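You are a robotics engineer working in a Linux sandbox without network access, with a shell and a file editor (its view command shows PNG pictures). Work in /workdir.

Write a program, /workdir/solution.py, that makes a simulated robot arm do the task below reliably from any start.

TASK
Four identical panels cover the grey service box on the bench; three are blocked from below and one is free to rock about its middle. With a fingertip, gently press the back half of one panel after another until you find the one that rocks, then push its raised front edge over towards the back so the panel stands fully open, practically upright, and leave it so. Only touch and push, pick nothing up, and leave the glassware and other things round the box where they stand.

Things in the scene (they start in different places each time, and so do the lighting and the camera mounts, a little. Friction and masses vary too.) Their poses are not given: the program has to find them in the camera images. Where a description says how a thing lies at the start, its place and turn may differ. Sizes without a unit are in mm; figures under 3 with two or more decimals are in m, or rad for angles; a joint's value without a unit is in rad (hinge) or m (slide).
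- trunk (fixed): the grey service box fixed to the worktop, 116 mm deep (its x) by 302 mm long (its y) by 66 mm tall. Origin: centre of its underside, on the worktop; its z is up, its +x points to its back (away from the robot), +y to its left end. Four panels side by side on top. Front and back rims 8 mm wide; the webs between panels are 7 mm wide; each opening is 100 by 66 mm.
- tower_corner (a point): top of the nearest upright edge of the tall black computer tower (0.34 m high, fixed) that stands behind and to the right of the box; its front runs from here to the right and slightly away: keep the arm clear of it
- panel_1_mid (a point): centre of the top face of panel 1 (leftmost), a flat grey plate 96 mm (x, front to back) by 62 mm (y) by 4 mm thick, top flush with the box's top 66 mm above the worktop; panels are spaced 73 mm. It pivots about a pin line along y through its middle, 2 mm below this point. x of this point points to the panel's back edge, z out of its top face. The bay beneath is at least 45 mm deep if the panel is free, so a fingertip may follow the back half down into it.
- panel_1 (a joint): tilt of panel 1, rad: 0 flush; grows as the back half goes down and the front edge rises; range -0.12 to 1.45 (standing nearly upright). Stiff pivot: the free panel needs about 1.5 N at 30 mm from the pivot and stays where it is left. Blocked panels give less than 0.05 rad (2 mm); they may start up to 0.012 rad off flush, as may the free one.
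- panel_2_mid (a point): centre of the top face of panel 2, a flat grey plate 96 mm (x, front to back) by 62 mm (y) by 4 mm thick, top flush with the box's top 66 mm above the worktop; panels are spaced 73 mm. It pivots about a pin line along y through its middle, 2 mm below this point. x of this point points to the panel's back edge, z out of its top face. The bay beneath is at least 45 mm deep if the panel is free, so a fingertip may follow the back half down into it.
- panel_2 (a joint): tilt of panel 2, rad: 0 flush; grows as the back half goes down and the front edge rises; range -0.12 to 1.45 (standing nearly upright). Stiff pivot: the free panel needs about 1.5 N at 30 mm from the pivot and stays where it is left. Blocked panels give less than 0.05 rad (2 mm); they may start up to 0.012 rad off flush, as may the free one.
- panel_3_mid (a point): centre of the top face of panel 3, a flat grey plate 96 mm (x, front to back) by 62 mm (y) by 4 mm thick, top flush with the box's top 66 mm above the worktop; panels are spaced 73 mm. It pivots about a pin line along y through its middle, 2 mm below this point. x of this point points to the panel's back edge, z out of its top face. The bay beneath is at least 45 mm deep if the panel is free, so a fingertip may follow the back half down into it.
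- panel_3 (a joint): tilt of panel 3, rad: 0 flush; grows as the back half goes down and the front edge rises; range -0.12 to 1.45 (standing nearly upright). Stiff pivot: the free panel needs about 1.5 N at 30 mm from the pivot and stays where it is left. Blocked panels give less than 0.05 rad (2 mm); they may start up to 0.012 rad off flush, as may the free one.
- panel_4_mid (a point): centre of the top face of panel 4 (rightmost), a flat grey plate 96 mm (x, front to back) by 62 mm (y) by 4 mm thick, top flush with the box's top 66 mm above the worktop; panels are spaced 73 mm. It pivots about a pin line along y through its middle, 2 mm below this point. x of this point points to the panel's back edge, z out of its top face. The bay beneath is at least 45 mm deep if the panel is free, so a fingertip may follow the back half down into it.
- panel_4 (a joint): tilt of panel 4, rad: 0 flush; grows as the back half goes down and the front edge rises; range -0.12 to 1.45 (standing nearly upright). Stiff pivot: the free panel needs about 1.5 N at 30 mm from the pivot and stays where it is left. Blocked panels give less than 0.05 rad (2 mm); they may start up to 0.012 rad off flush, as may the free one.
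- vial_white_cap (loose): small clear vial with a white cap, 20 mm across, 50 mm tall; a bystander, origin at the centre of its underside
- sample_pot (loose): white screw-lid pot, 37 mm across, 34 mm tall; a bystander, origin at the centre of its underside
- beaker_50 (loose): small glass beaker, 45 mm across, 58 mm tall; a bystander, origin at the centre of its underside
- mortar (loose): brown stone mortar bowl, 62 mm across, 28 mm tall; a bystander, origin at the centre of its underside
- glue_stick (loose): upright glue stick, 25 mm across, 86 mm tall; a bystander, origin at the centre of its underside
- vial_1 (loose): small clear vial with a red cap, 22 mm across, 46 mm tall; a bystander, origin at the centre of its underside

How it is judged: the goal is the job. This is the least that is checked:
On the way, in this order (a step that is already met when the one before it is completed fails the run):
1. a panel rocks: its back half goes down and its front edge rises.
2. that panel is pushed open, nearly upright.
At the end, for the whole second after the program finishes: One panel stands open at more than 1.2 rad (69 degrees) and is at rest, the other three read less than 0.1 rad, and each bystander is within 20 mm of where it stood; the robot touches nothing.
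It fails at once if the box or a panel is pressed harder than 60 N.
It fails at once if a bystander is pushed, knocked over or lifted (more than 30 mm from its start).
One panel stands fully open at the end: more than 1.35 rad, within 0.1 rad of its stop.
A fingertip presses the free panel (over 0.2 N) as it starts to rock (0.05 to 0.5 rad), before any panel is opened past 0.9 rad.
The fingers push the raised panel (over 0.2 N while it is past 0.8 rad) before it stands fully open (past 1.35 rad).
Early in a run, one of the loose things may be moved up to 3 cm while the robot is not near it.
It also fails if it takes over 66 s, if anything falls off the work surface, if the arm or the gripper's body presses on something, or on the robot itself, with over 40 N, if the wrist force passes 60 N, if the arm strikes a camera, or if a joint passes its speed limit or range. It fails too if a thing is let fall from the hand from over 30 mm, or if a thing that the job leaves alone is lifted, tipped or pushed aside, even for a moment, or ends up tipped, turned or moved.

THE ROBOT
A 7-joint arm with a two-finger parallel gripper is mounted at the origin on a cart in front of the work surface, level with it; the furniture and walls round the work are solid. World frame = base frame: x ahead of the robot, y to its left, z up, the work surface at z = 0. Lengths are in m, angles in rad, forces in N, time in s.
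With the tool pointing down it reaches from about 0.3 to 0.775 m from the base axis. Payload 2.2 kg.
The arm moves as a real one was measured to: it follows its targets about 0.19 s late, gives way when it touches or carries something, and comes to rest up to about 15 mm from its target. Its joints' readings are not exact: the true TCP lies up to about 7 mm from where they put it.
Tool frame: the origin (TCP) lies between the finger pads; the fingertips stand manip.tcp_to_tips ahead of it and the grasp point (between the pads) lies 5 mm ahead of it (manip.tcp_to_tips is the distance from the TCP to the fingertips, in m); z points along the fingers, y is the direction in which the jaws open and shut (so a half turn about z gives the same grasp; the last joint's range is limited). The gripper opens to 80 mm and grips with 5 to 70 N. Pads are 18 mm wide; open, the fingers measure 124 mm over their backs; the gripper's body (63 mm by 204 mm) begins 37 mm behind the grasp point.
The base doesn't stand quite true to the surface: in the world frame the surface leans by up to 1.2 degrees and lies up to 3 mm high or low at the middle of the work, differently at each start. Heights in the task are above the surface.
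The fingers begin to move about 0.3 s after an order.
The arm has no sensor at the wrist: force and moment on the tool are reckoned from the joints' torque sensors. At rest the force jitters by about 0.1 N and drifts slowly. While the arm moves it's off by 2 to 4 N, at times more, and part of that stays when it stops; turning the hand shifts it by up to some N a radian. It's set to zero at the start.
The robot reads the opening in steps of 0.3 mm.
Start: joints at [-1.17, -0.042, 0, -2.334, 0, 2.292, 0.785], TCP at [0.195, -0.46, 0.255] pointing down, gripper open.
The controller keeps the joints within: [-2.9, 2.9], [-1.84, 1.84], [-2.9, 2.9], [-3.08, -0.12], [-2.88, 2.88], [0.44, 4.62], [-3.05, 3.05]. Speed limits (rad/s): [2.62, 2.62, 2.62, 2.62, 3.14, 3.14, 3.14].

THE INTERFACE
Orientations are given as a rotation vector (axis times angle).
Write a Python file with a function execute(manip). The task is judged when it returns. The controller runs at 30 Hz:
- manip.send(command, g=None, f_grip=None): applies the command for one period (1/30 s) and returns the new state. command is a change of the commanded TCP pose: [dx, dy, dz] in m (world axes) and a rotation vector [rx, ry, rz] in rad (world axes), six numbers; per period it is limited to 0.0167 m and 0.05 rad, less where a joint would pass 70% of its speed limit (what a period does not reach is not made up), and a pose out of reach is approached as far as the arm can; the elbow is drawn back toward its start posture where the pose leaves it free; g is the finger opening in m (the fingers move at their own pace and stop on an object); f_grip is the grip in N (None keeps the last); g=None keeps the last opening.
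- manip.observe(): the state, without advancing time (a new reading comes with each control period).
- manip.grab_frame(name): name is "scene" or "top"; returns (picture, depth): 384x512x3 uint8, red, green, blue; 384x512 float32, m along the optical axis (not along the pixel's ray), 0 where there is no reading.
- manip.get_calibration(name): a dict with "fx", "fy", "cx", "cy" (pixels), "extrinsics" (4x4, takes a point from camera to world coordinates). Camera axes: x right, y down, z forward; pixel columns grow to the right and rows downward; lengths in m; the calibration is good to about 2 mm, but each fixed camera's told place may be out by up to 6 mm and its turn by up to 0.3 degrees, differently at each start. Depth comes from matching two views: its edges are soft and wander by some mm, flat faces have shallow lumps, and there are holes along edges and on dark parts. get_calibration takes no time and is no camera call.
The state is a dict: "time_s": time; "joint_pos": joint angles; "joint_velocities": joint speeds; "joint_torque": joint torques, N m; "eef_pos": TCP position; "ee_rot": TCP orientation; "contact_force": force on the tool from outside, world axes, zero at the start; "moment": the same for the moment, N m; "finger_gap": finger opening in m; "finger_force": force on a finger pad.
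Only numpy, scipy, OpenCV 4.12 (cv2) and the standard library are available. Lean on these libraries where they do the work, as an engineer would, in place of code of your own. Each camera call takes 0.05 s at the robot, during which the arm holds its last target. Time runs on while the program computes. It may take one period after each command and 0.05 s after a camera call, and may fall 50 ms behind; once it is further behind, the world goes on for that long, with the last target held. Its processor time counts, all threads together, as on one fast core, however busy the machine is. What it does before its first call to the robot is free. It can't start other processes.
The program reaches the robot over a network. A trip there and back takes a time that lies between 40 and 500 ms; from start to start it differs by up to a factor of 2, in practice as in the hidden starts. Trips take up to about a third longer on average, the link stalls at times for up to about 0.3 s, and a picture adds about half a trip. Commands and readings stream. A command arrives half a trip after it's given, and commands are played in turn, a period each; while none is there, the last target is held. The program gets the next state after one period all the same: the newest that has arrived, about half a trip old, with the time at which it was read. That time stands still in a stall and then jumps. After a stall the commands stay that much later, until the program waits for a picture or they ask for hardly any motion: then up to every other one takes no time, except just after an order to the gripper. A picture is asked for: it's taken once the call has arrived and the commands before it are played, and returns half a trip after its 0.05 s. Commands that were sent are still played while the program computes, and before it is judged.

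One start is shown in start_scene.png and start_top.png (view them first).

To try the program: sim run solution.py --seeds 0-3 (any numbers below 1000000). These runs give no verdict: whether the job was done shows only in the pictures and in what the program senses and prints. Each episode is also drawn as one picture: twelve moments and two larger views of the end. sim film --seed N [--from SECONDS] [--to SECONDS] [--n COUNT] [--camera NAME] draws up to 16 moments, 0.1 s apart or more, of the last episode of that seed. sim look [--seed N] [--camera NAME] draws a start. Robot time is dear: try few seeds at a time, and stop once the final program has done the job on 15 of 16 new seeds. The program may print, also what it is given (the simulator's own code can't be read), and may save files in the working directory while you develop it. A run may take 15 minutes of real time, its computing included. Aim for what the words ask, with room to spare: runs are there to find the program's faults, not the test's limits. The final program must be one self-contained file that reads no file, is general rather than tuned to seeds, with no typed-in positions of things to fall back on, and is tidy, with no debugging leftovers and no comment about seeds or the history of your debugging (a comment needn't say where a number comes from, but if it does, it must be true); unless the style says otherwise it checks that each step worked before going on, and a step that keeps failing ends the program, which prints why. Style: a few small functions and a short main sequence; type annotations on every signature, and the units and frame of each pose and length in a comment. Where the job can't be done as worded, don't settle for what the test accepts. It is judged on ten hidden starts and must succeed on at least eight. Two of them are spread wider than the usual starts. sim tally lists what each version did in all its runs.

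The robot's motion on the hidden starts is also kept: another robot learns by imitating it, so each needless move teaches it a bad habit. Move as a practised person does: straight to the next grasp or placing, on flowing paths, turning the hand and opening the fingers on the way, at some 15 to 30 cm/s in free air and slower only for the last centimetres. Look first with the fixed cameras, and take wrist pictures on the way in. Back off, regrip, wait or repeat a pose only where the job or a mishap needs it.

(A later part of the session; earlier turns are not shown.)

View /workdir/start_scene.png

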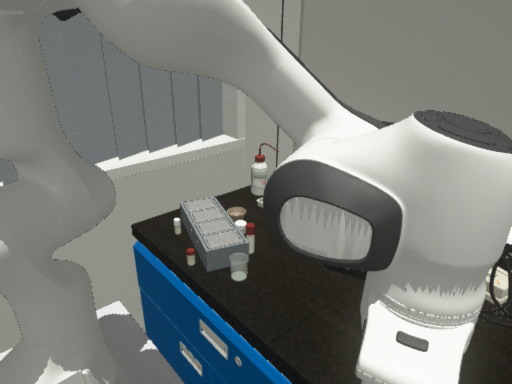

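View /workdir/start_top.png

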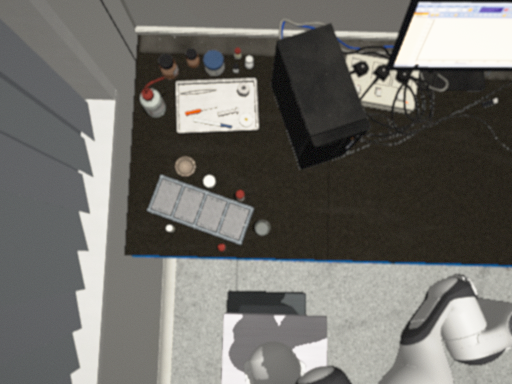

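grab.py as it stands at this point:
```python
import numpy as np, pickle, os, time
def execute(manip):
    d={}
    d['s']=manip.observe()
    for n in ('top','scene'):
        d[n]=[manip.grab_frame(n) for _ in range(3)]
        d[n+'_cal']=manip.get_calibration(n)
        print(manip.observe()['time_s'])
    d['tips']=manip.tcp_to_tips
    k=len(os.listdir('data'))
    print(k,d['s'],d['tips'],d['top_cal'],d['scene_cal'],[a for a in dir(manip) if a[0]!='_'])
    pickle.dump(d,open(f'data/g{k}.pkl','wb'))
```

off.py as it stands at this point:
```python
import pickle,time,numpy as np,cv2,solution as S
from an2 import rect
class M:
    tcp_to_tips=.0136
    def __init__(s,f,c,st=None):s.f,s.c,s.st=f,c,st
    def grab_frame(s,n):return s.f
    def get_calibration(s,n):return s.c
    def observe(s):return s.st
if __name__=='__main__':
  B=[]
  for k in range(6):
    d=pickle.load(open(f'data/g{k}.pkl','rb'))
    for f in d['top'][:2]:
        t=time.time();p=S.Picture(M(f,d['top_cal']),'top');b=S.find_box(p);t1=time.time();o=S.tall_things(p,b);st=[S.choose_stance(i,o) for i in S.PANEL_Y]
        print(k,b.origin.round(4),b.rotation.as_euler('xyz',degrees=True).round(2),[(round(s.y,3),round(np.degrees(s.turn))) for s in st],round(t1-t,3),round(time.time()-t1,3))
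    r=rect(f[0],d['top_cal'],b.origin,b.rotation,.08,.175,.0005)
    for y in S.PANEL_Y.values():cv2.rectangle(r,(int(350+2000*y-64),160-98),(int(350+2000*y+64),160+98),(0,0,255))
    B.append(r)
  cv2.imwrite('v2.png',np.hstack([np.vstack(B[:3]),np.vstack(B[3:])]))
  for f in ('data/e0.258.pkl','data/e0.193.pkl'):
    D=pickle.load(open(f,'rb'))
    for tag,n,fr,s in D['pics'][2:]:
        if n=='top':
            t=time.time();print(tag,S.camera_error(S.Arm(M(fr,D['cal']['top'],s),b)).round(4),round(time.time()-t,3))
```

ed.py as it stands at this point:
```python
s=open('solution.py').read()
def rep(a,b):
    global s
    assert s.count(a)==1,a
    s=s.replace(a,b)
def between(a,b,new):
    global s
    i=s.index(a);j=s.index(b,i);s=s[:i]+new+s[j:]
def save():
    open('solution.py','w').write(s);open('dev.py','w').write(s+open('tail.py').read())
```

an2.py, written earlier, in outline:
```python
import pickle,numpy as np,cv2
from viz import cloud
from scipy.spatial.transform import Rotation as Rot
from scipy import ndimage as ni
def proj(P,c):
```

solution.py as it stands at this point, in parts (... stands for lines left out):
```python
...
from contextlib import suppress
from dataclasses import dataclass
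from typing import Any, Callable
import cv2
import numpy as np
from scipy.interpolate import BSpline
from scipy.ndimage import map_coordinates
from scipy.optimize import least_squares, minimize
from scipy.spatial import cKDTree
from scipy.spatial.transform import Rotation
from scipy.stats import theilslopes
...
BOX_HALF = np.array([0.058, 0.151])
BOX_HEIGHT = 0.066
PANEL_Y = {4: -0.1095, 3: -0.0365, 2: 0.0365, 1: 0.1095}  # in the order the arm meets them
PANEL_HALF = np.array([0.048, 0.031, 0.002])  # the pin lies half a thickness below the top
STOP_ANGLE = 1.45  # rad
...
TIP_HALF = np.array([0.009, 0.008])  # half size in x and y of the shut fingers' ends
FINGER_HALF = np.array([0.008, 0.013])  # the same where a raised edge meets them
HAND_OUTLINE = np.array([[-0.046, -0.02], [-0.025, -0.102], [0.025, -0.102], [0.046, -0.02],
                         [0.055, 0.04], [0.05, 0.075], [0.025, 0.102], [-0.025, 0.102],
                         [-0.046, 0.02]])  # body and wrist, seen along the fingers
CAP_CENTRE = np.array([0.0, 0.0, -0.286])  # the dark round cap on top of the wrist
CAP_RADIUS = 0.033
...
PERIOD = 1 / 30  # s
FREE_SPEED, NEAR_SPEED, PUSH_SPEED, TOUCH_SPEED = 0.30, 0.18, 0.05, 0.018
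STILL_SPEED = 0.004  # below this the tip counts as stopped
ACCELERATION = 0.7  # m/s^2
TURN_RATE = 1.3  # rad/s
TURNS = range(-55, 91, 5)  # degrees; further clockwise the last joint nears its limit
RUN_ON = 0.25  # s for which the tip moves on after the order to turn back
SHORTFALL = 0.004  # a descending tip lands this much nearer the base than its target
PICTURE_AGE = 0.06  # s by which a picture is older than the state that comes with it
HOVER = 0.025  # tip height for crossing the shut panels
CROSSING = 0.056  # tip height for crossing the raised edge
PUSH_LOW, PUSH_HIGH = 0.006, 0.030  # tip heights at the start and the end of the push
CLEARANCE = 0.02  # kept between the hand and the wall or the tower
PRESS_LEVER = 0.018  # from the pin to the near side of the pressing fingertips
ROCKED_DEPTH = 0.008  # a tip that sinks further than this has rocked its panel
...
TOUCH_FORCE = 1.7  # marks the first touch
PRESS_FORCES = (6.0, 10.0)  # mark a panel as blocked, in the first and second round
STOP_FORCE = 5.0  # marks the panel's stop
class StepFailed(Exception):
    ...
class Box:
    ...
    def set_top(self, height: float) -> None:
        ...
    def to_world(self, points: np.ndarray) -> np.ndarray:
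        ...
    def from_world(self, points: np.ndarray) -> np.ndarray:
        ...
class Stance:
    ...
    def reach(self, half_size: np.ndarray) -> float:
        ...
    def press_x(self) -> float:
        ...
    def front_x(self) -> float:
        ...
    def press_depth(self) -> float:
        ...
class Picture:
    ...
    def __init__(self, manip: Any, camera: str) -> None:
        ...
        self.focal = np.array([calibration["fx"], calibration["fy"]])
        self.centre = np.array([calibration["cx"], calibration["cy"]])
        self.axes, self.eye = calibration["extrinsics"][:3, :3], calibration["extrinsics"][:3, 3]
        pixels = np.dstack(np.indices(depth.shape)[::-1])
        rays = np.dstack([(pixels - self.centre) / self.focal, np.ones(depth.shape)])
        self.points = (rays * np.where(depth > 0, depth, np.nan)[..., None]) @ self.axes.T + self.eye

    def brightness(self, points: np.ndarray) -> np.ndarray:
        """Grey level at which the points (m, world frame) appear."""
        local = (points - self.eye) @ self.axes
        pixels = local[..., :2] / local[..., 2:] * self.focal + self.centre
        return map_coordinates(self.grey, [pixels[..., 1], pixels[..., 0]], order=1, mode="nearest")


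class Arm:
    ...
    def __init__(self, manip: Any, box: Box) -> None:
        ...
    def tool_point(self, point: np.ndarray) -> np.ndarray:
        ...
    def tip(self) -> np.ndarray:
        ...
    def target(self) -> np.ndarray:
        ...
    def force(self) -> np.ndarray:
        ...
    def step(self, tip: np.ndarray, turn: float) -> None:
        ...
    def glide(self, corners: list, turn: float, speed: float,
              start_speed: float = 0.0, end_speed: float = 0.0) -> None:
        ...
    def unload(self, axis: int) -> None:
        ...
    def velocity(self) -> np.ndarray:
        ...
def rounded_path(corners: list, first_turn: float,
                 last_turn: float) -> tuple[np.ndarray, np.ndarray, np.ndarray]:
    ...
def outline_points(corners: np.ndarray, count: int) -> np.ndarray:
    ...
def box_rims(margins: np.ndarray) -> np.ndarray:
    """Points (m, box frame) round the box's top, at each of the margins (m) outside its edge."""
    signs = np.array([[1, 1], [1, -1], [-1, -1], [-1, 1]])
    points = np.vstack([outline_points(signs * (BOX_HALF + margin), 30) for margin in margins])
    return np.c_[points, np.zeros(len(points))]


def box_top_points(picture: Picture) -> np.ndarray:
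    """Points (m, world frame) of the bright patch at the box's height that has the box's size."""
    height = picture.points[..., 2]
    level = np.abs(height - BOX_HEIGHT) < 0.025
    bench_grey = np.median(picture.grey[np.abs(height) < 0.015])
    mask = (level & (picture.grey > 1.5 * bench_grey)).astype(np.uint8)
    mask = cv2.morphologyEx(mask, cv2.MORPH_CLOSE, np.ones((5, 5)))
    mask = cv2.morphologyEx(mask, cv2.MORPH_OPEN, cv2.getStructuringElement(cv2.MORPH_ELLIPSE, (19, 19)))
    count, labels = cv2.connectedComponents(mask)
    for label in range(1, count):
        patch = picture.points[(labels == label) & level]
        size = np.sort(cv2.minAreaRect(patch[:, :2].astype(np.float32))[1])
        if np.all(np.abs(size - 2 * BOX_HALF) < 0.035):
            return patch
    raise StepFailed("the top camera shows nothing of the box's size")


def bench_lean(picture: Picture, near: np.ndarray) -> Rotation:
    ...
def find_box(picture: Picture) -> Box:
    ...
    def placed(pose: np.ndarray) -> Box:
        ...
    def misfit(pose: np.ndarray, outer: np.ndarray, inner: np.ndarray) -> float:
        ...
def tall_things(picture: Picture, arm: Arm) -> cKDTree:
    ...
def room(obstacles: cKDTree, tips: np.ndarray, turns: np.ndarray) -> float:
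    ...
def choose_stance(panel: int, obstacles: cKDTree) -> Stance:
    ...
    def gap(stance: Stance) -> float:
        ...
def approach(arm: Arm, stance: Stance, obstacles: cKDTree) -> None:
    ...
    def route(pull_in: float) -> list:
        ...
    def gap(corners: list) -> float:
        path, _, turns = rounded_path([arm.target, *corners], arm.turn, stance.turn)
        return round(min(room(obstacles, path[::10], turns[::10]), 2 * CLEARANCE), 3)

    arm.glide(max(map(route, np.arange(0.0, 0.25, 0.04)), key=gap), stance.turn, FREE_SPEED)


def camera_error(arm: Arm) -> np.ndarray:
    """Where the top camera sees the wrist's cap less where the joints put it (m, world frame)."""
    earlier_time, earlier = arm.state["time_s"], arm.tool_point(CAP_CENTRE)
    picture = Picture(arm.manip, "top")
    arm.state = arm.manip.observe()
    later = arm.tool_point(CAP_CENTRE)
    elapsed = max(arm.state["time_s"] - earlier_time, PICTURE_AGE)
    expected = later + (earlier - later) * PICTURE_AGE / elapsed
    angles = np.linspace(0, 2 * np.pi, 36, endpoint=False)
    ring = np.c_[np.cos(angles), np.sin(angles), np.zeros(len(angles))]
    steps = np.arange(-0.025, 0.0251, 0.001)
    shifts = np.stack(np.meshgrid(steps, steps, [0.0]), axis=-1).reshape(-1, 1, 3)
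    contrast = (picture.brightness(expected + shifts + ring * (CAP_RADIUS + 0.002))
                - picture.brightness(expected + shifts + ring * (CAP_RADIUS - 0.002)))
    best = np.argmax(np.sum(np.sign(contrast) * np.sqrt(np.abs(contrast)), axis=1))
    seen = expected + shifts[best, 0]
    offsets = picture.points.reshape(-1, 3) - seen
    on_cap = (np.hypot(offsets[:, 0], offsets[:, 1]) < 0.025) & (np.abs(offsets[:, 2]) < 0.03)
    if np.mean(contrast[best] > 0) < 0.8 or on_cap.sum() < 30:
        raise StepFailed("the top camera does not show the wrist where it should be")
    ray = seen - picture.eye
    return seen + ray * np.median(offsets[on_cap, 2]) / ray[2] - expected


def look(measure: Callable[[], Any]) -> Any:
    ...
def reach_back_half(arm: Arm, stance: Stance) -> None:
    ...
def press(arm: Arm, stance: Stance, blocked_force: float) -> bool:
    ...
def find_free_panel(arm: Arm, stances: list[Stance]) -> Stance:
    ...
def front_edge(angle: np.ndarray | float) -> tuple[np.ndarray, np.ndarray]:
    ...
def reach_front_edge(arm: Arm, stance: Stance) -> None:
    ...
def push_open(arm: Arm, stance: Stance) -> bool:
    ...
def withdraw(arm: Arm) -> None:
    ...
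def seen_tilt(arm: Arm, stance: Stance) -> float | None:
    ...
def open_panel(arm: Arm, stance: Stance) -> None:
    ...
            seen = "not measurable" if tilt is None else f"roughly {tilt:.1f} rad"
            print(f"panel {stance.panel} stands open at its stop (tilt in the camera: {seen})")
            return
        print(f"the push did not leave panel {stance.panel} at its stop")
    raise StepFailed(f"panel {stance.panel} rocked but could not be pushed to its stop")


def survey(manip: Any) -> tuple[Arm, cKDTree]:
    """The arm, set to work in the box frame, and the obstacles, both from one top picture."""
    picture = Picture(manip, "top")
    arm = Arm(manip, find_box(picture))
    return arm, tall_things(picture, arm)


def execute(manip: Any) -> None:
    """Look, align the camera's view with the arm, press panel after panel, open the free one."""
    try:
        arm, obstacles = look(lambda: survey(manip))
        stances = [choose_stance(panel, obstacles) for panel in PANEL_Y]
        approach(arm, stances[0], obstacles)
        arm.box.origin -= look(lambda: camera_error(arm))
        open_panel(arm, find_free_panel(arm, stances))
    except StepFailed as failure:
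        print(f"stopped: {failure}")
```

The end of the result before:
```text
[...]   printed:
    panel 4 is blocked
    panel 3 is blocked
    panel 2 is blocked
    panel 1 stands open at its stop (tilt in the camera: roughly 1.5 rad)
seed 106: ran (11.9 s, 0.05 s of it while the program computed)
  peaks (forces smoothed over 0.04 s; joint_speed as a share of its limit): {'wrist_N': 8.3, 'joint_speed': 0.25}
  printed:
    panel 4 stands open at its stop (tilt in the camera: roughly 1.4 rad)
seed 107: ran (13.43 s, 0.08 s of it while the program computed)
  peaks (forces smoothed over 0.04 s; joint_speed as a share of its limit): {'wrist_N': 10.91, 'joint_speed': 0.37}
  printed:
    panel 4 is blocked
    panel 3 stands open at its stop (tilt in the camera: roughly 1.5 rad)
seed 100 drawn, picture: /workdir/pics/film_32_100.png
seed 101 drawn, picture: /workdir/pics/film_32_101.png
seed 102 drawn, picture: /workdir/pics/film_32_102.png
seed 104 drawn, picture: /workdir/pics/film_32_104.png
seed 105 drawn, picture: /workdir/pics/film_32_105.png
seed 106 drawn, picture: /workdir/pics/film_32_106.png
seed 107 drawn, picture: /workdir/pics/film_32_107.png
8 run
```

```bash
cd /workdir; sim run grab.py --seeds 103 | head -1; f=$(ls -t data/g*.pkl | head -1); echo $f; cat > dbg.py <<E
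import pickle,numpy as np,cv2,solution as S
from off import M
d=pickle.load(open('$f','rb'));p=S.Picture(M(d['top'][0],d['top_cal']),'top')
h=p.points[...,2];bg=np.median(p.grey[abs(h)<.015]);print(bg)
H=cv2.applyColorMap(np.clip((np.nan_to_num(h)+.02)/.12*255,0,255).astype('u1'),cv2.COLORMAP_JET);H[np.isnan(h)]=0
m=((abs(h-.066)<.025)&(p.grey>1.5*bg)).astype('u1')
m2=cv2.morphologyEx(cv2.morphologyEx(m,cv2.MORPH_CLOSE,np.ones((5,5))),cv2.MORPH_OPEN,cv2.getStructuringElement(2,(19,19)))
cv2.imwrite('v0.png',cv2.resize(np.hstack([a[100:300,100:330] for a in(d['top'][0][0][...,::-1],H,np.dstack([m*255,m2*255,m2*255]))]),None,fx=2.5,fy=2.5))
E
python3 dbg.py
```

View /workdir/v0.png

```text
seed 103: ran (2.53 s)
data/g17.pkl
74.33333333333333
```

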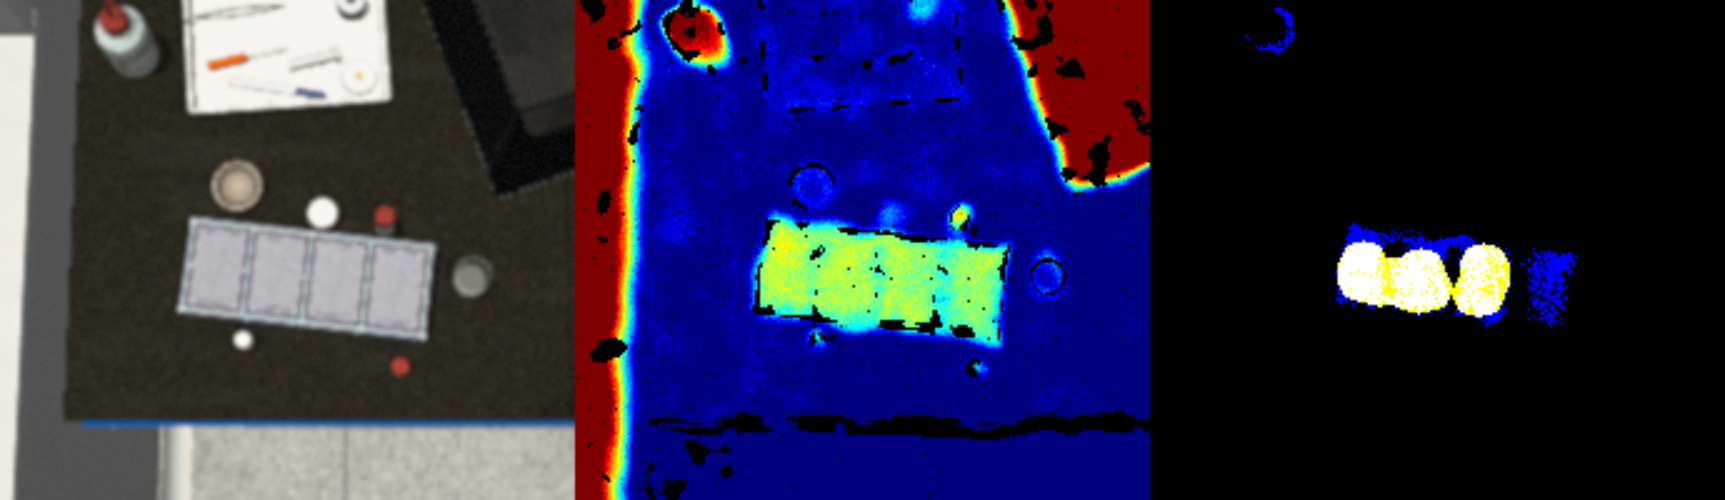

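```bash
cd /workdir; cat > dz.py <<'E'
import pickle,glob,numpy as np,solution as S
from off import M
R=[]
for f in sorted(glob.glob('data/[gr]*.pkl')):
    D=pickle.load(open(f,'rb'))
    fr,c=(D['top'][0],D['top_cal']) if 'top' in D else D['pics'][0][1:3]
    P=S.Picture(M(fr,c),'top').points;x,y,z=P.transpose(2,0,1)
    med=lambda m:np.nanmedian(z[m])*1e3
    bench=med((x>.4)&(x<.75)&(y>-.3)&(y<.4)&(abs(z)<.045));tower=med((x>.66)&(x<.8)&(y>-.18)&(y<-.06)&(z>.28))
    bt=med((x>.5)&(x<.9)&(y>-.35)&(y<.15)&(abs(z)<.04))
    floor=med((x>.05)&(x<.25)&(y>-.2)&(y<.35)&(z<-.5));cart=med((abs(x)<.12)&(abs(y)<.15)&(abs(z)<.06))
    R.append((bench,bt,tower,floor,cart));print(f,np.round(R[-1],1))
R=np.array(R);print(np.polyfit(R[:,1],R[:,2],1),np.polyfit(R[:,0],R[:,3],1),R.mean(0),R.std(0))
E
python3 dz.py
```

```text
data/g0.pkl [-1.100e+00  2.000e-01  3.383e+02 -8.019e+02 -1.010e+01]
data/g1.pkl [  -1.2   -2.2  334.  -795.8   -3.7]
data/g17.pkl [ -20.3  -20.2  318.2 -822.7  -26.6]
data/g2.pkl [  -3.7   -4.   330.  -787.1    6.2]
data/g3.pkl [  10.2    8.8  341.8 -777.6    9.8]
data/g4.pkl [  -9.4  -10.3  325.5 -802.3   -9.2]
data/g5.pkl [  -5.9   -6.3  327.9 -792.9    2.5]
data/r454_270.pkl [  -9.4  -10.3  325.5 -802.3   -9.2]
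data/r456_115.pkl [  -3.7   -4.   330.  -787.1    6.2]
data/r462_190.pkl [-1.100e+00  2.000e-01  3.383e+02 -8.019e+02 -1.010e+01]
data/r469_139.pkl [  -3.8   -4.8  333.5 -800.6  -11.3]
data/r483_82.pkl [  10.2    8.8  341.8 -777.6    9.8]
data/r494_249.pkl [-4.400e+00 -3.600e+00  3.329e+02 -7.966e+02  6.000e-01]
data/r540_229.pkl [   7.1    6.2  339.8 -778.5   13.4]
data/r559_202.pkl [   1.2    1.2  335.8 -784.5    8. ]
[  0.85739624 335.18179487] [   1.37965287 -790.72571582] [  -2.34998213   -2.68737837  332.87764675 -793.96787541   -1.57102461] [ 7.58118551  7.40093381  6.53980464 11.82378312 10.65184722]
```

```bash
cd /workdir; python3 - <<'E'
from ed import *
rep('''    def brightness(''','''    def scale_depth(self, factor: float) -> None:
        """Stretch all depth readings by the factor."""
        self.points = self.eye + (self.points - self.eye) * factor

    def brightness(''')
rep('''def box_top_points''','''def find_depth_scale(picture: Picture) -> float:
    """The factor on the top camera's depth that puts the worktop at z = 0 (world frame)."""
    height = picture.points[..., 2]
    return picture.eye[2] / (picture.eye[2] - np.median(height[np.abs(height) < 0.06]))


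def box_top_points''')
rep('def camera_error(arm: Arm)','def camera_error(arm: Arm, depth_scale: float)')
rep('''    arm.state = arm.manip.observe()
    later''','''    arm.state = arm.manip.observe()
    picture.scale_depth(depth_scale)
    later''')
between('def survey','def execute','''def survey(manip: Any) -> tuple[Arm, cKDTree, float]:
    """From one top picture: the arm set to work in the box frame, the obstacles, the depth scale."""
    picture = Picture(manip, "top")
    depth_scale = find_depth_scale(picture)
    picture.scale_depth(depth_scale)
    arm = Arm(manip, find_box(picture))
    return arm, tall_things(picture, arm), depth_scale


''')
rep('arm, obstacles = look','arm, obstacles, depth_scale = look')
rep('camera_error(arm))','camera_error(arm, depth_scale))')
rep('-0.286]','-0.287]')
save()
E
cat > off2.py <<'E'
import pickle,glob,numpy as np,solution as S,cv2
from off import M
from an2 import rect
s0=pickle.load(open('data/g0.pkl','rb'))['s'];B=[]
for f in sorted(glob.glob('data/[gr]*.pkl')):
    D=pickle.load(open(f,'rb'))
    fr,c=(D['top'][0],D['top_cal']) if 'top' in D else D['pics'][0][1:3]
    out=[]
    for k in (1,.975,1.025):
        arm,o,sc=S.survey(M((fr[0],fr[1]*k),c,s0));out.append(arm.box.origin)
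    b=arm.box;print(f,round(sc*k,4),(b.origin*1e3).round(1),np.ptp(out,axis=0).max().round(4),[round(np.degrees(S.choose_stance(i,o).turn)) for i in S.PANEL_Y])
    r=rect(fr[0],c,b.origin,b.rotation,.08,.175,.001)
    for y in S.PANEL_Y.values():cv2.rectangle(r,(int(175+1000*y-32),80-49),(int(175+1000*y+32),80+49),(0,0,255))
    B.append(r)
cv2.imwrite('v2.png',np.vstack([np.hstack(B[i:i+3]) for i in range(0,15,3)]))
E
python3 off2.py; sim run dev.py --seeds 103
```

View /workdir/v2.png

```text
data/g0.pkl 1.0007 [460.9 188.3  61. ] 0.0025 [0, 0, 0, 0]
data/g1.pkl 0.9999 [474.4 254.5  64.4] 0.0035 [0, 0, 0, 20]
data/g17.pkl 0.9935 [494.9 181.8  52.2] 0.0113 [0, 0, 0, 0]
data/g2.pkl 0.9987 [449.7 124.9  62.9] 0.0017 [0, 0, 0, 0]
data/g3.pkl 1.007 [484.7  86.   61. ] 0.0026 [0, 0, 0, 0]
data/g4.pkl 0.9958 [450.3 270.6  64.6] 0.0048 [0, 0, 0, 40]
data/g5.pkl 0.9978 [495.8 143.4  60.9] 0.0017 [0, 0, 0, 0]
data/r454_270.pkl 0.9958 [450.3 270.6  64.6] 0.0048 [0, 0, 0, 40]
data/r456_115.pkl 0.9987 [449.7 124.9  62.9] 0.0017 [0, 0, 0, 0]
data/r462_190.pkl 1.0007 [460.9 188.3  61. ] 0.0025 [0, 0, 0, 0]
data/r469_139.pkl 0.9982 [467.7 142.6  62.4] 0.0046 [0, 0, 0, 0]
data/r483_82.pkl 1.007 [484.7  86.   61. ] 0.0026 [0, 0, 0, 0]
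data/r494_249.pkl 0.9985 [490.8 250.2  61.1] 0.0017 [0, 0, 0, 20]
data/r540_229.pkl 1.0056 [540.3 232.   60.6] 0.0019 [0, 0, 0, 0]
data/r559_202.pkl 1.0026 [562.8 204.9  59.1] 0.0018 [0, 0, 0, 0]
seed 103: ran (12.03 s, 0.1 s of it while the program computed)
  peaks (forces smoothed over 0.04 s; joint_speed as a share of its limit): {'wrist_N': 7.09, 'joint_speed': 0.26}
  printed:
      camerr [-1.9 12.9 -6.5] t 3.46 box [0.493 0.181 0.062] [ 0.5 -0.8 -6.4]
      press 4 0 True t 6.2 tip [ 29.1  -0.5 -13.2] F [-1.   1.2  3.6] top 65.9
      push_open 4 0 True t 9.7 tip [-14.5  -1.2  31. ] F [-5.8  2.5 -0.7] top 65.9
      tilt 1.6211994423040332
    panel 4 stands open at its stop (tilt in the camera: roughly 1.6 rad)
      data/r495_168.pkl
seed 103 drawn, picture: /workdir/pics/film_34_103.png
1 run
```

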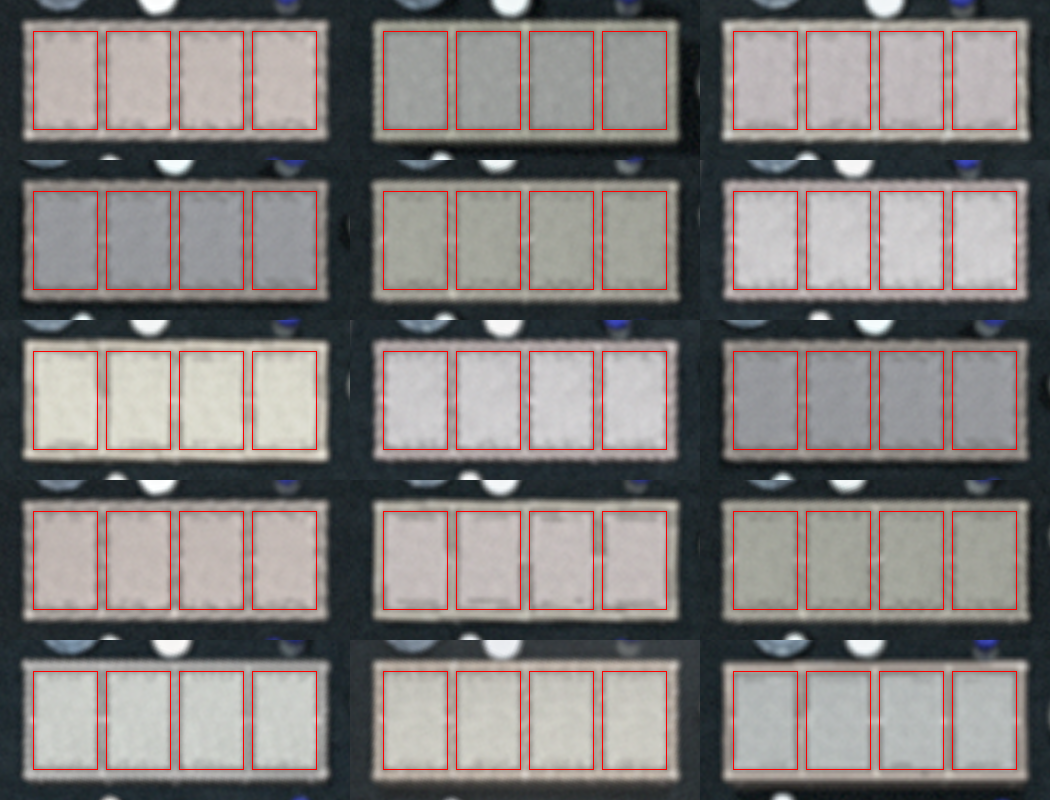

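```bash
cd /workdir; sim run solution.py --seeds 200-207 | grep -v -e printed -e drawn -e blocked
```

```text
seed 200: ran (13.16 s, 0.12 s of it while the program computed)
  peaks (forces smoothed over 0.04 s; joint_speed as a share of its limit): {'wrist_N': 11.14, 'joint_speed': 0.26}
    panel 3 stands open at its stop (tilt in the camera: roughly 1.3 rad)
seed 201: ran (15.74 s, 0.05 s of it while the program computed)
  peaks (forces smoothed over 0.04 s; joint_speed as a share of its limit): {'wrist_N': 14.84, 'joint_speed': 0.26}
    panel 2 stands open at its stop (tilt in the camera: not measurable)
seed 202: ran (11.62 s, 0.05 s of it while the program computed)
  peaks (forces smoothed over 0.04 s; joint_speed as a share of its limit): {'wrist_N': 7.4, 'joint_speed': 0.26}
    panel 4 stands open at its stop (tilt in the camera: roughly 1.7 rad)
seed 203: ran (17.72 s, 0.12 s of it while the program computed)
  peaks (forces smoothed over 0.04 s; joint_speed as a share of its limit): {'wrist_N': 11.06, 'joint_speed': 0.41}
    panel 1 stands open at its stop (tilt in the camera: not measurable)
seed 204: ran (13.46 s, 0.09 s of it while the program computed)
  peaks (forces smoothed over 0.04 s; joint_speed as a share of its limit): {'wrist_N': 11.51, 'joint_speed': 0.27}
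    panel 3 stands open at its stop (tilt in the camera: roughly 1.5 rad)
seed 205: ran (14.85 s, 0.07 s of it while the program computed)
  peaks (forces smoothed over 0.04 s; joint_speed as a share of its limit): {'wrist_N': 10.91, 'joint_speed': 0.25}
    panel 2 stands open at its stop (tilt in the camera: roughly 1.6 rad)
seed 206: ran (11.29 s, 0.08 s of it while the program computed)
  peaks (forces smoothed over 0.04 s; joint_speed as a share of its limit): {'wrist_N': 6.21, 'joint_speed': 0.33}
    panel 4 stands open at its stop (tilt in the camera: roughly 1.5 rad)
seed 207: ran (13.6 s, 0.1 s of it while the program computed)
  peaks (forces smoothed over 0.04 s; joint_speed as a share of its limit): {'wrist_N': 13.56, 'joint_speed': 0.26}
    panel 3 stands open at its stop (tilt in the camera: roughly 1.5 rad)
8 run
```

```bash
cd /workdir; cat > ends.py <<'E'
import sys,glob,cv2,numpy as np
T=[]
for s in sys.argv[1:]:
    im=cv2.imread(glob.glob(f'pics/film_*_{s}.png')[0])
    t=cv2.resize(im[855:1045,760:1040],None,fx=1.7,fy=1.7,interpolation=cv2.INTER_CUBIC);cv2.putText(t,s,(5,20),0,.7,(0,255,255),2)
    u=cv2.resize(im[85:180,80:220],(476,323),interpolation=cv2.INTER_CUBIC)
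    T.append(np.hstack([u,cv2.convertScaleAbs(t,alpha=1.4)]))
cv2.imwrite('v0.png',np.vstack([np.hstack(T[i:i+2]) for i in range(0,len(T),2)]))
E
python3 ends.py 200 201 202 203 204 205 206 207
```

View /workdir/v0.png

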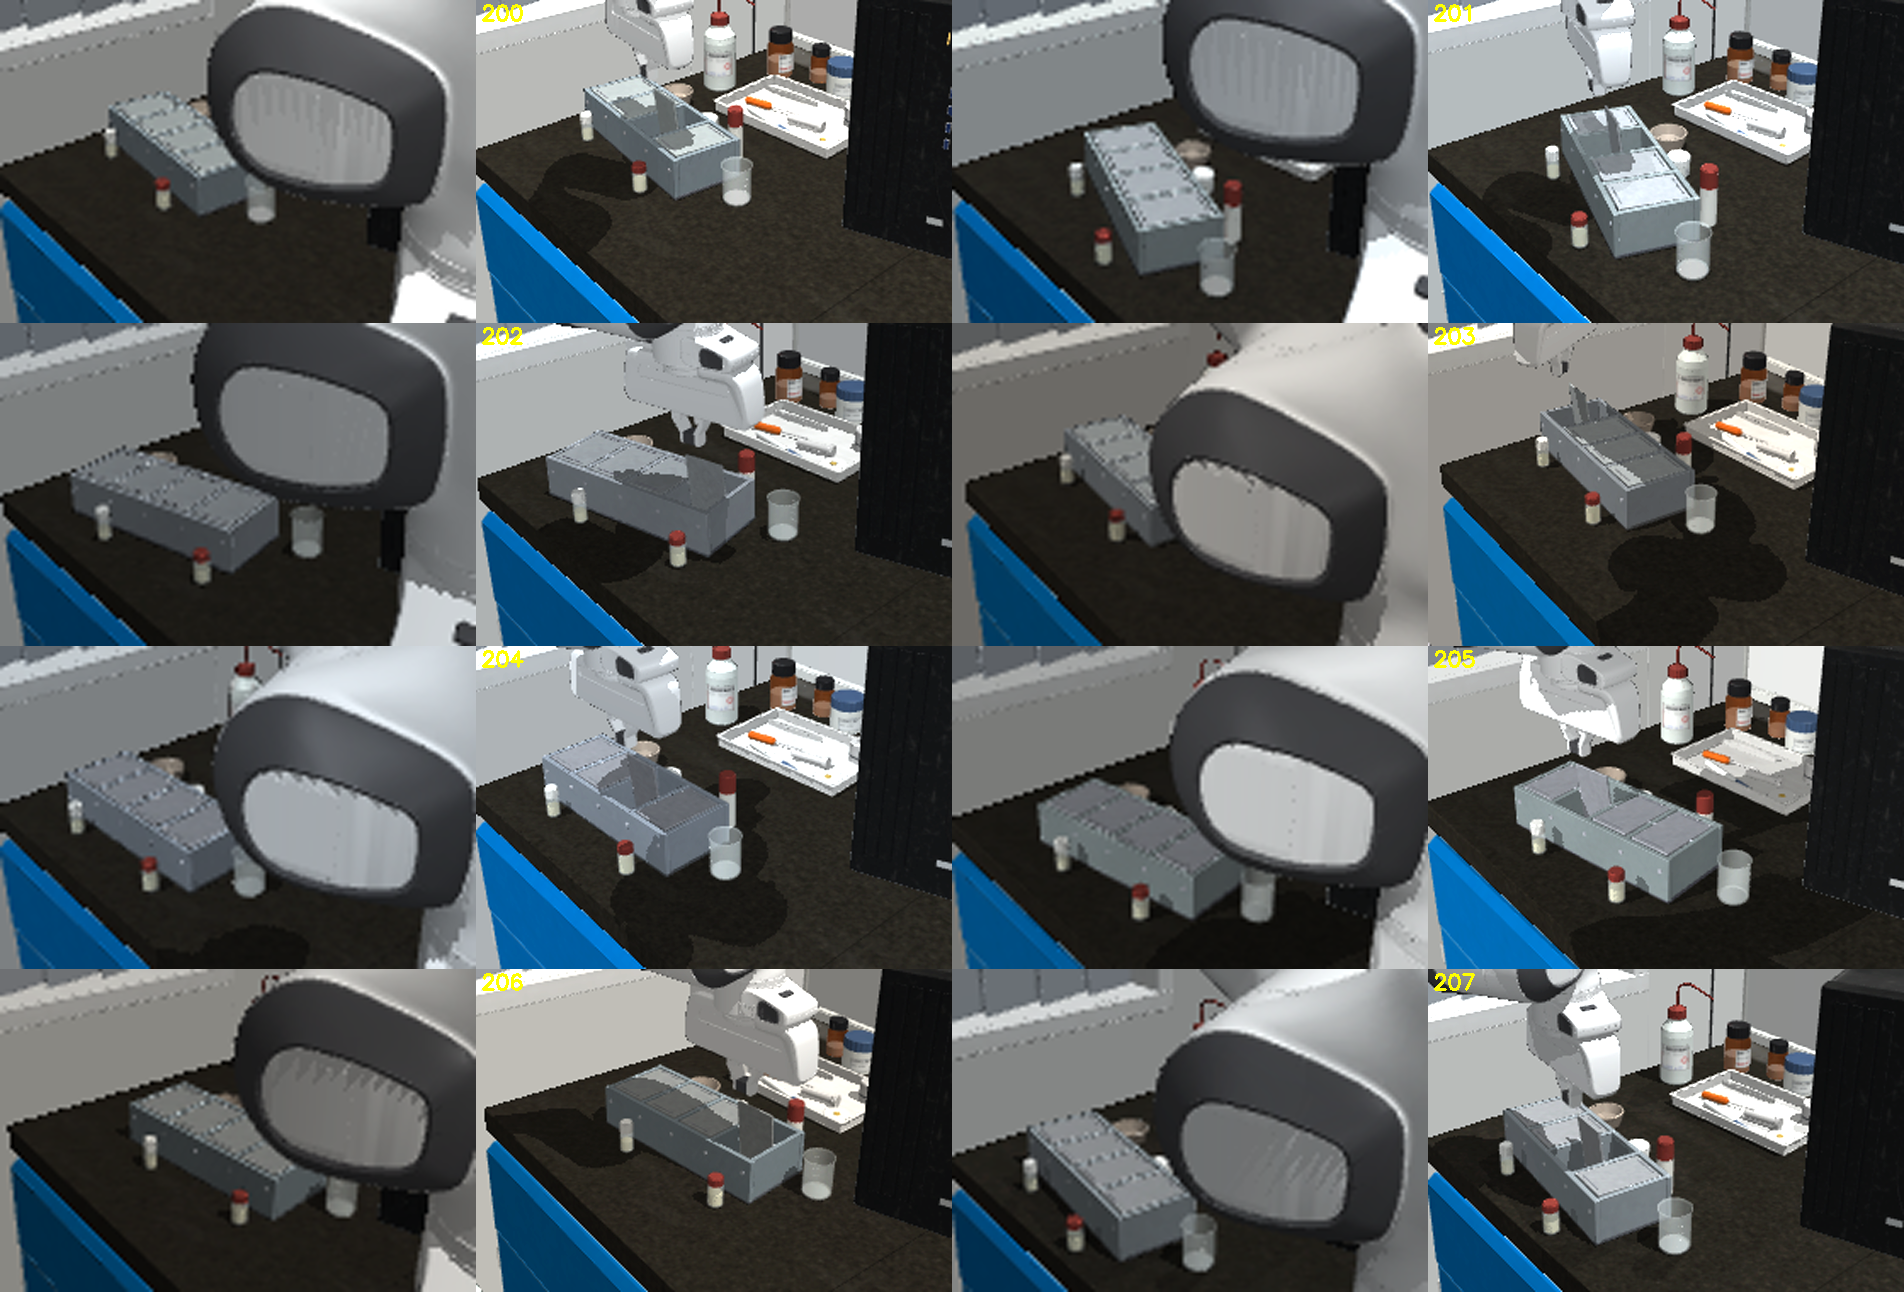

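```bash
cd /workdir; python3 -c "
import cv2,glob,numpy as np
T=[]
for s,(x,y) in (('200',(865,915)),('203',(850,912)),('201',(868,932)),('207',(858,935))):
    im=cv2.imread(glob.glob(f'pics/film_*_{s}.png')[0]);T.append(cv2.convertScaleAbs(cv2.resize(im[y-40:y+40,x-40:x+40],None,fx=6,fy=6,interpolation=cv2.INTER_CUBIC),alpha=1.5))
cv2.imwrite('v1.png',np.hstack(T))"; sim run solution.py --seeds 208-215 | grep -v -e printed -e drawn -e blocked; python3 ends.py 208 209 210 211 212 213 214 215
```

View /workdir/v1.png

View /workdir/v0.png

```text
seed 208: ran (11.1 s, 0.05 s of it while the program computed)
  peaks (forces smoothed over 0.04 s; joint_speed as a share of its limit): {'wrist_N': 8.49, 'joint_speed': 0.23}
    panel 4 stands open at its stop (tilt in the camera: not measurable)
seed 209: ran (18.05 s, 0.05 s of it while the program computed)
  peaks (forces smoothed over 0.04 s; joint_speed as a share of its limit): {'wrist_N': 11.95, 'joint_speed': 0.29}
    panel 1 stands open at its stop (tilt in the camera: roughly 1.6 rad)
seed 210: ran (13.22 s, 0.1 s of it while the program computed)
  peaks (forces smoothed over 0.04 s; joint_speed as a share of its limit): {'wrist_N': 9.78, 'joint_speed': 0.27}
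    panel 3 stands open at its stop (tilt in the camera: roughly 1.7 rad)
seed 211: ran (15.54 s, 0.05 s of it while the program computed)
  peaks (forces smoothed over 0.04 s; joint_speed as a share of its limit): {'wrist_N': 12.34, 'joint_speed': 0.24}
    panel 2 stands open at its stop (tilt in the camera: roughly 1.5 rad)
seed 212: ran (11.5 s, 0.08 s of it while the program computed)
  peaks (forces smoothed over 0.04 s; joint_speed as a share of its limit): {'wrist_N': 7.08, 'joint_speed': 0.29}
    panel 4 stands open at its stop (tilt in the camera: roughly 1.5 rad)
seed 213: ran (15.6 s, 0.07 s of it while the program computed)
  peaks (forces smoothed over 0.04 s; joint_speed as a share of its limit): {'wrist_N': 11.04, 'joint_speed': 0.27}
    panel 2 stands open at its stop (tilt in the camera: roughly 1.9 rad)
seed 214: ran (11.78 s, 0.1 s of it while the program computed)
  peaks (forces smoothed over 0.04 s; joint_speed as a share of its limit): {'wrist_N': 6.56, 'joint_speed': 0.27}
    panel 4 stands open at its stop (tilt in the camera: roughly 1.6 rad)
seed 215: ran (15.67 s, 0.1 s of it while the program computed)
  peaks (forces smoothed over 0.04 s; joint_speed as a share of its limit): {'wrist_N': 12.83, 'joint_speed': 0.26}
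    panel 2 stands open at its stop (tilt in the camera: roughly 1.5 rad)
8 run
```

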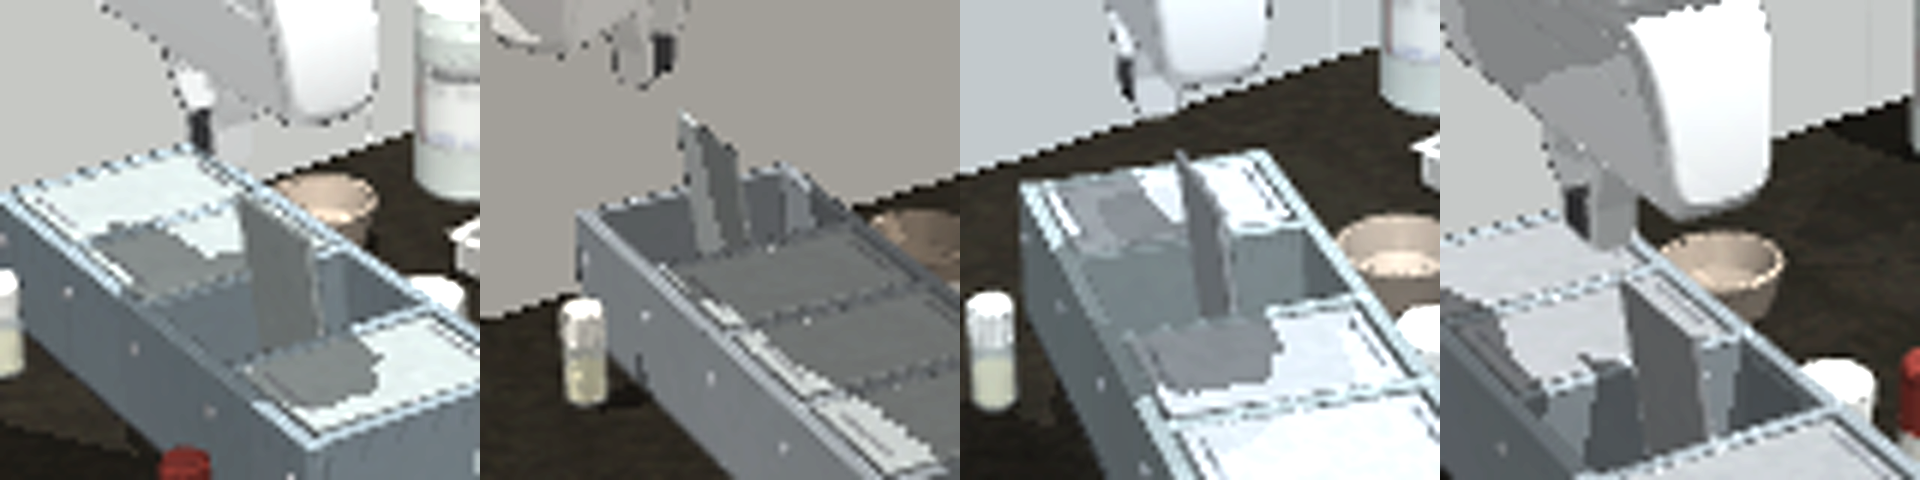

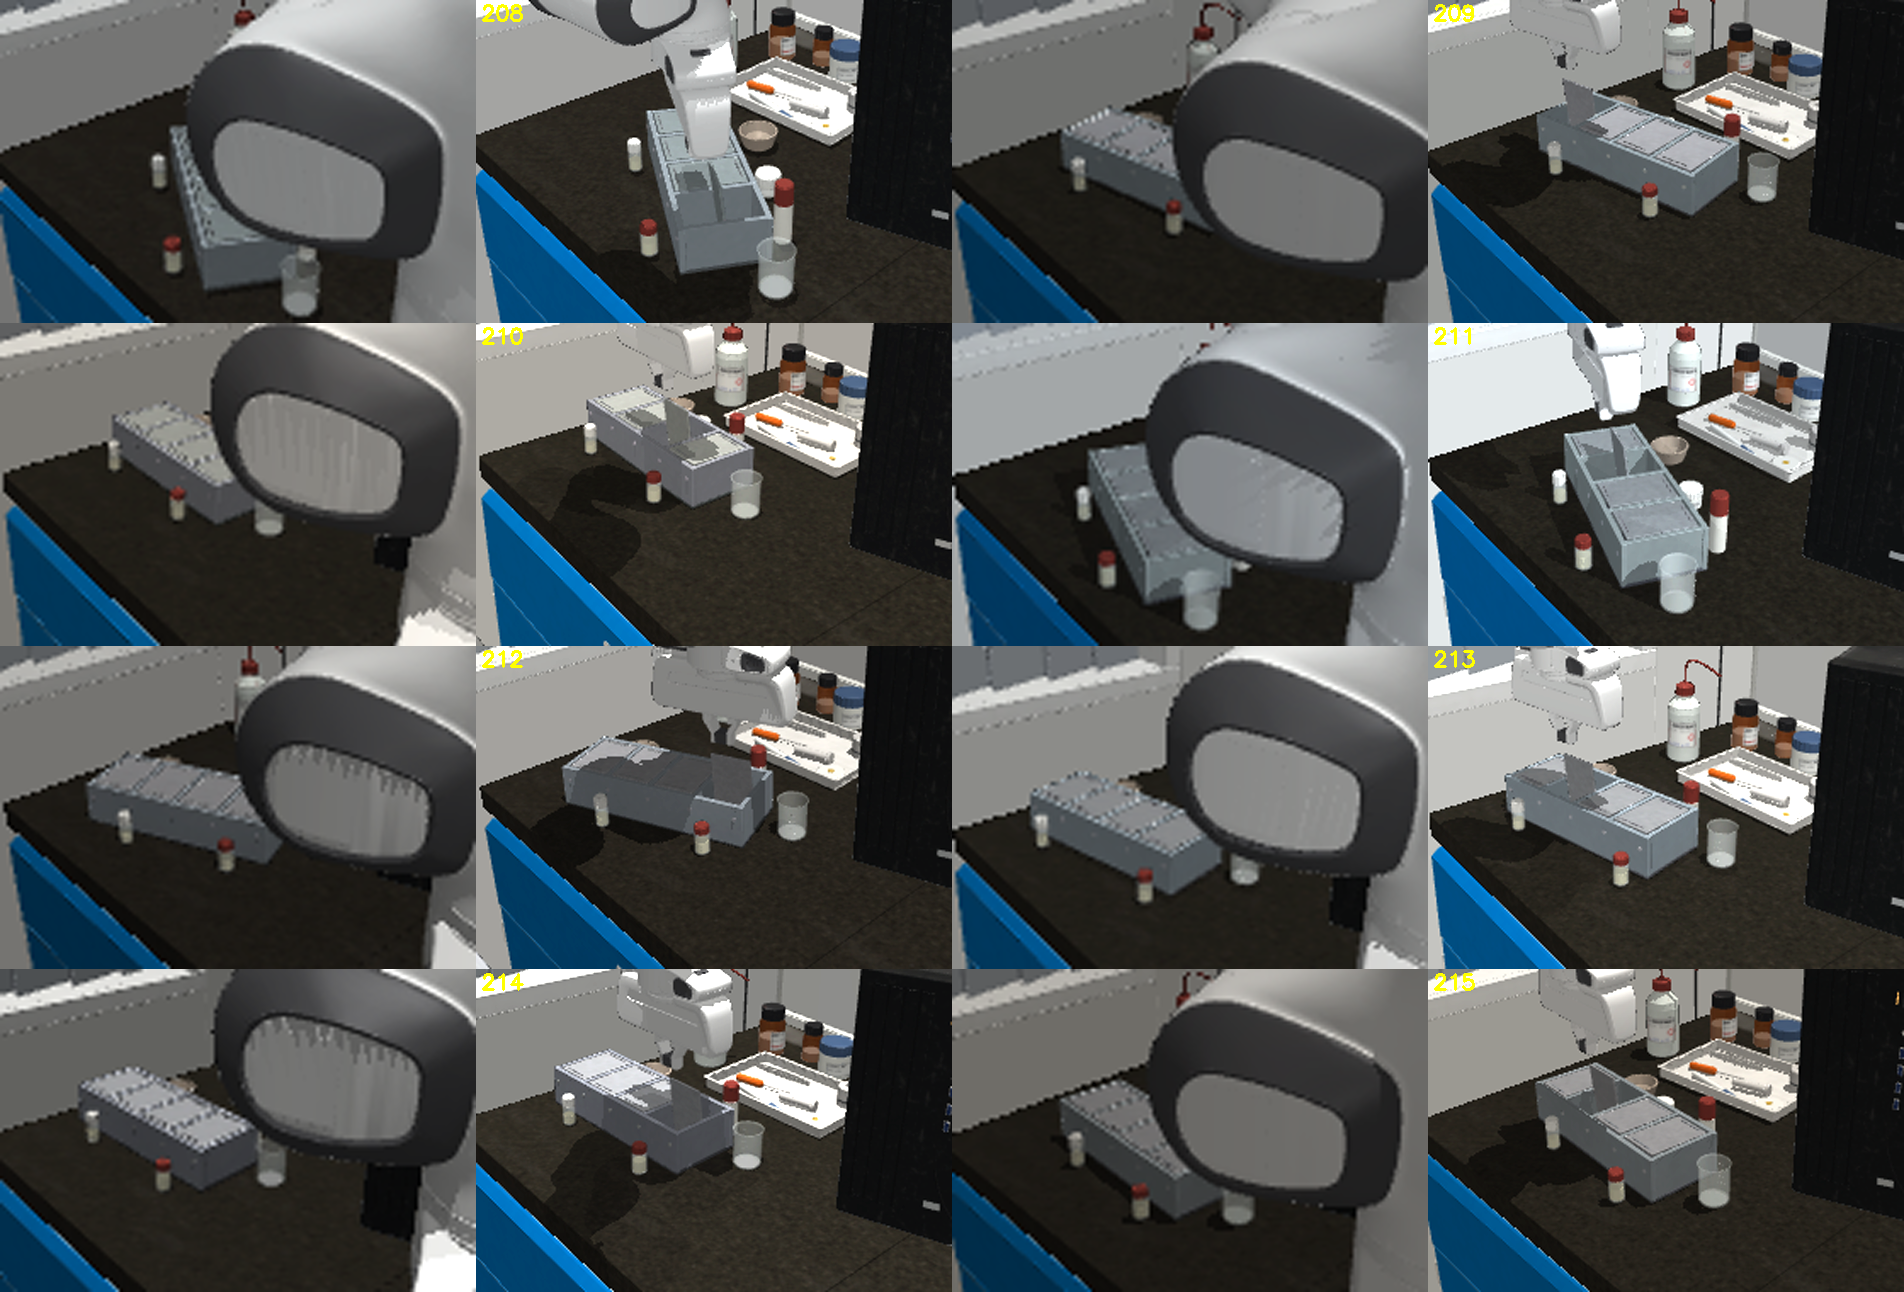

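```bash
cd /workdir; mkdir -p dev && mv $(ls *.py | grep -vx solution.py) v?.png data dev/; rm -rf __pycache__; ls; sim tally | tail -25; grep -nE 'open\(|pickle|seed' solution.py
```

```text
dev
pics
solution.py
start_scene.png
start_top.png
versions 1-1: 7 runs
version 2, exp1.py: 2 runs, on seeds 2-3; peak wrist force 16 N, highest fall 0 mm, largest shift of a thing to be left alone 0 mm
version 3, dev.py: 2 runs, on seeds 2-3; peak wrist force 20 N, highest fall 0 mm, largest shift of a thing to be left alone 0 mm
version 4, dev.py: 3 runs, on seeds 3-5; peak wrist force 13 N, highest fall 0 mm, largest shift of a thing to be left alone 0 mm
version 5, dev45.py: 1 runs, on seeds 5; peak wrist force 12 N, highest fall 0 mm, largest shift of a thing to be left alone 0 mm
version 6, dev-70.py: 1 runs, on seeds 3; peak wrist force 12 N, highest fall 0 mm, largest shift of a thing to be left alone 0 mm
version 7, dev50.py: 1 runs, on seeds 5; peak wrist force 10 N, highest fall 0 mm, largest shift of a thing to be left alone 0 mm
version 8, dev.py: 6 runs, on seeds 0-1,6-9; peak wrist force 12 N, highest fall 0 mm, largest shift of a thing to be left alone 0 mm
version 9, devA.py: 1 runs, on seeds 5; peak wrist force 12 N, highest fall 0 mm, largest shift of a thing to be left alone 0 mm
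version 10, devB.py: 1 runs, on seeds 3; peak wrist force 13 N, highest fall 0 mm, largest shift of a thing to be left alone 0 mm
version 11, solution.py: 8 runs, on seeds 100-107; peak wrist force 13 N, highest fall 0 mm, largest shift of a thing to be left alone 0 mm
version 12, dev.py: 1 runs, on seeds 103; peak wrist force 7 N, highest fall 0 mm, largest shift of a thing to be left alone 0 mm
version 13, solution.py as it stands: 16 runs, on seeds 200-215; peak wrist force 15 N, highest fall 0 mm, largest shift of a thing to be left alone 0 mm
434:def push_open(arm: Arm, stance: Stance) -> bool:
477:        at_stop = push_open(arm, stance)
```

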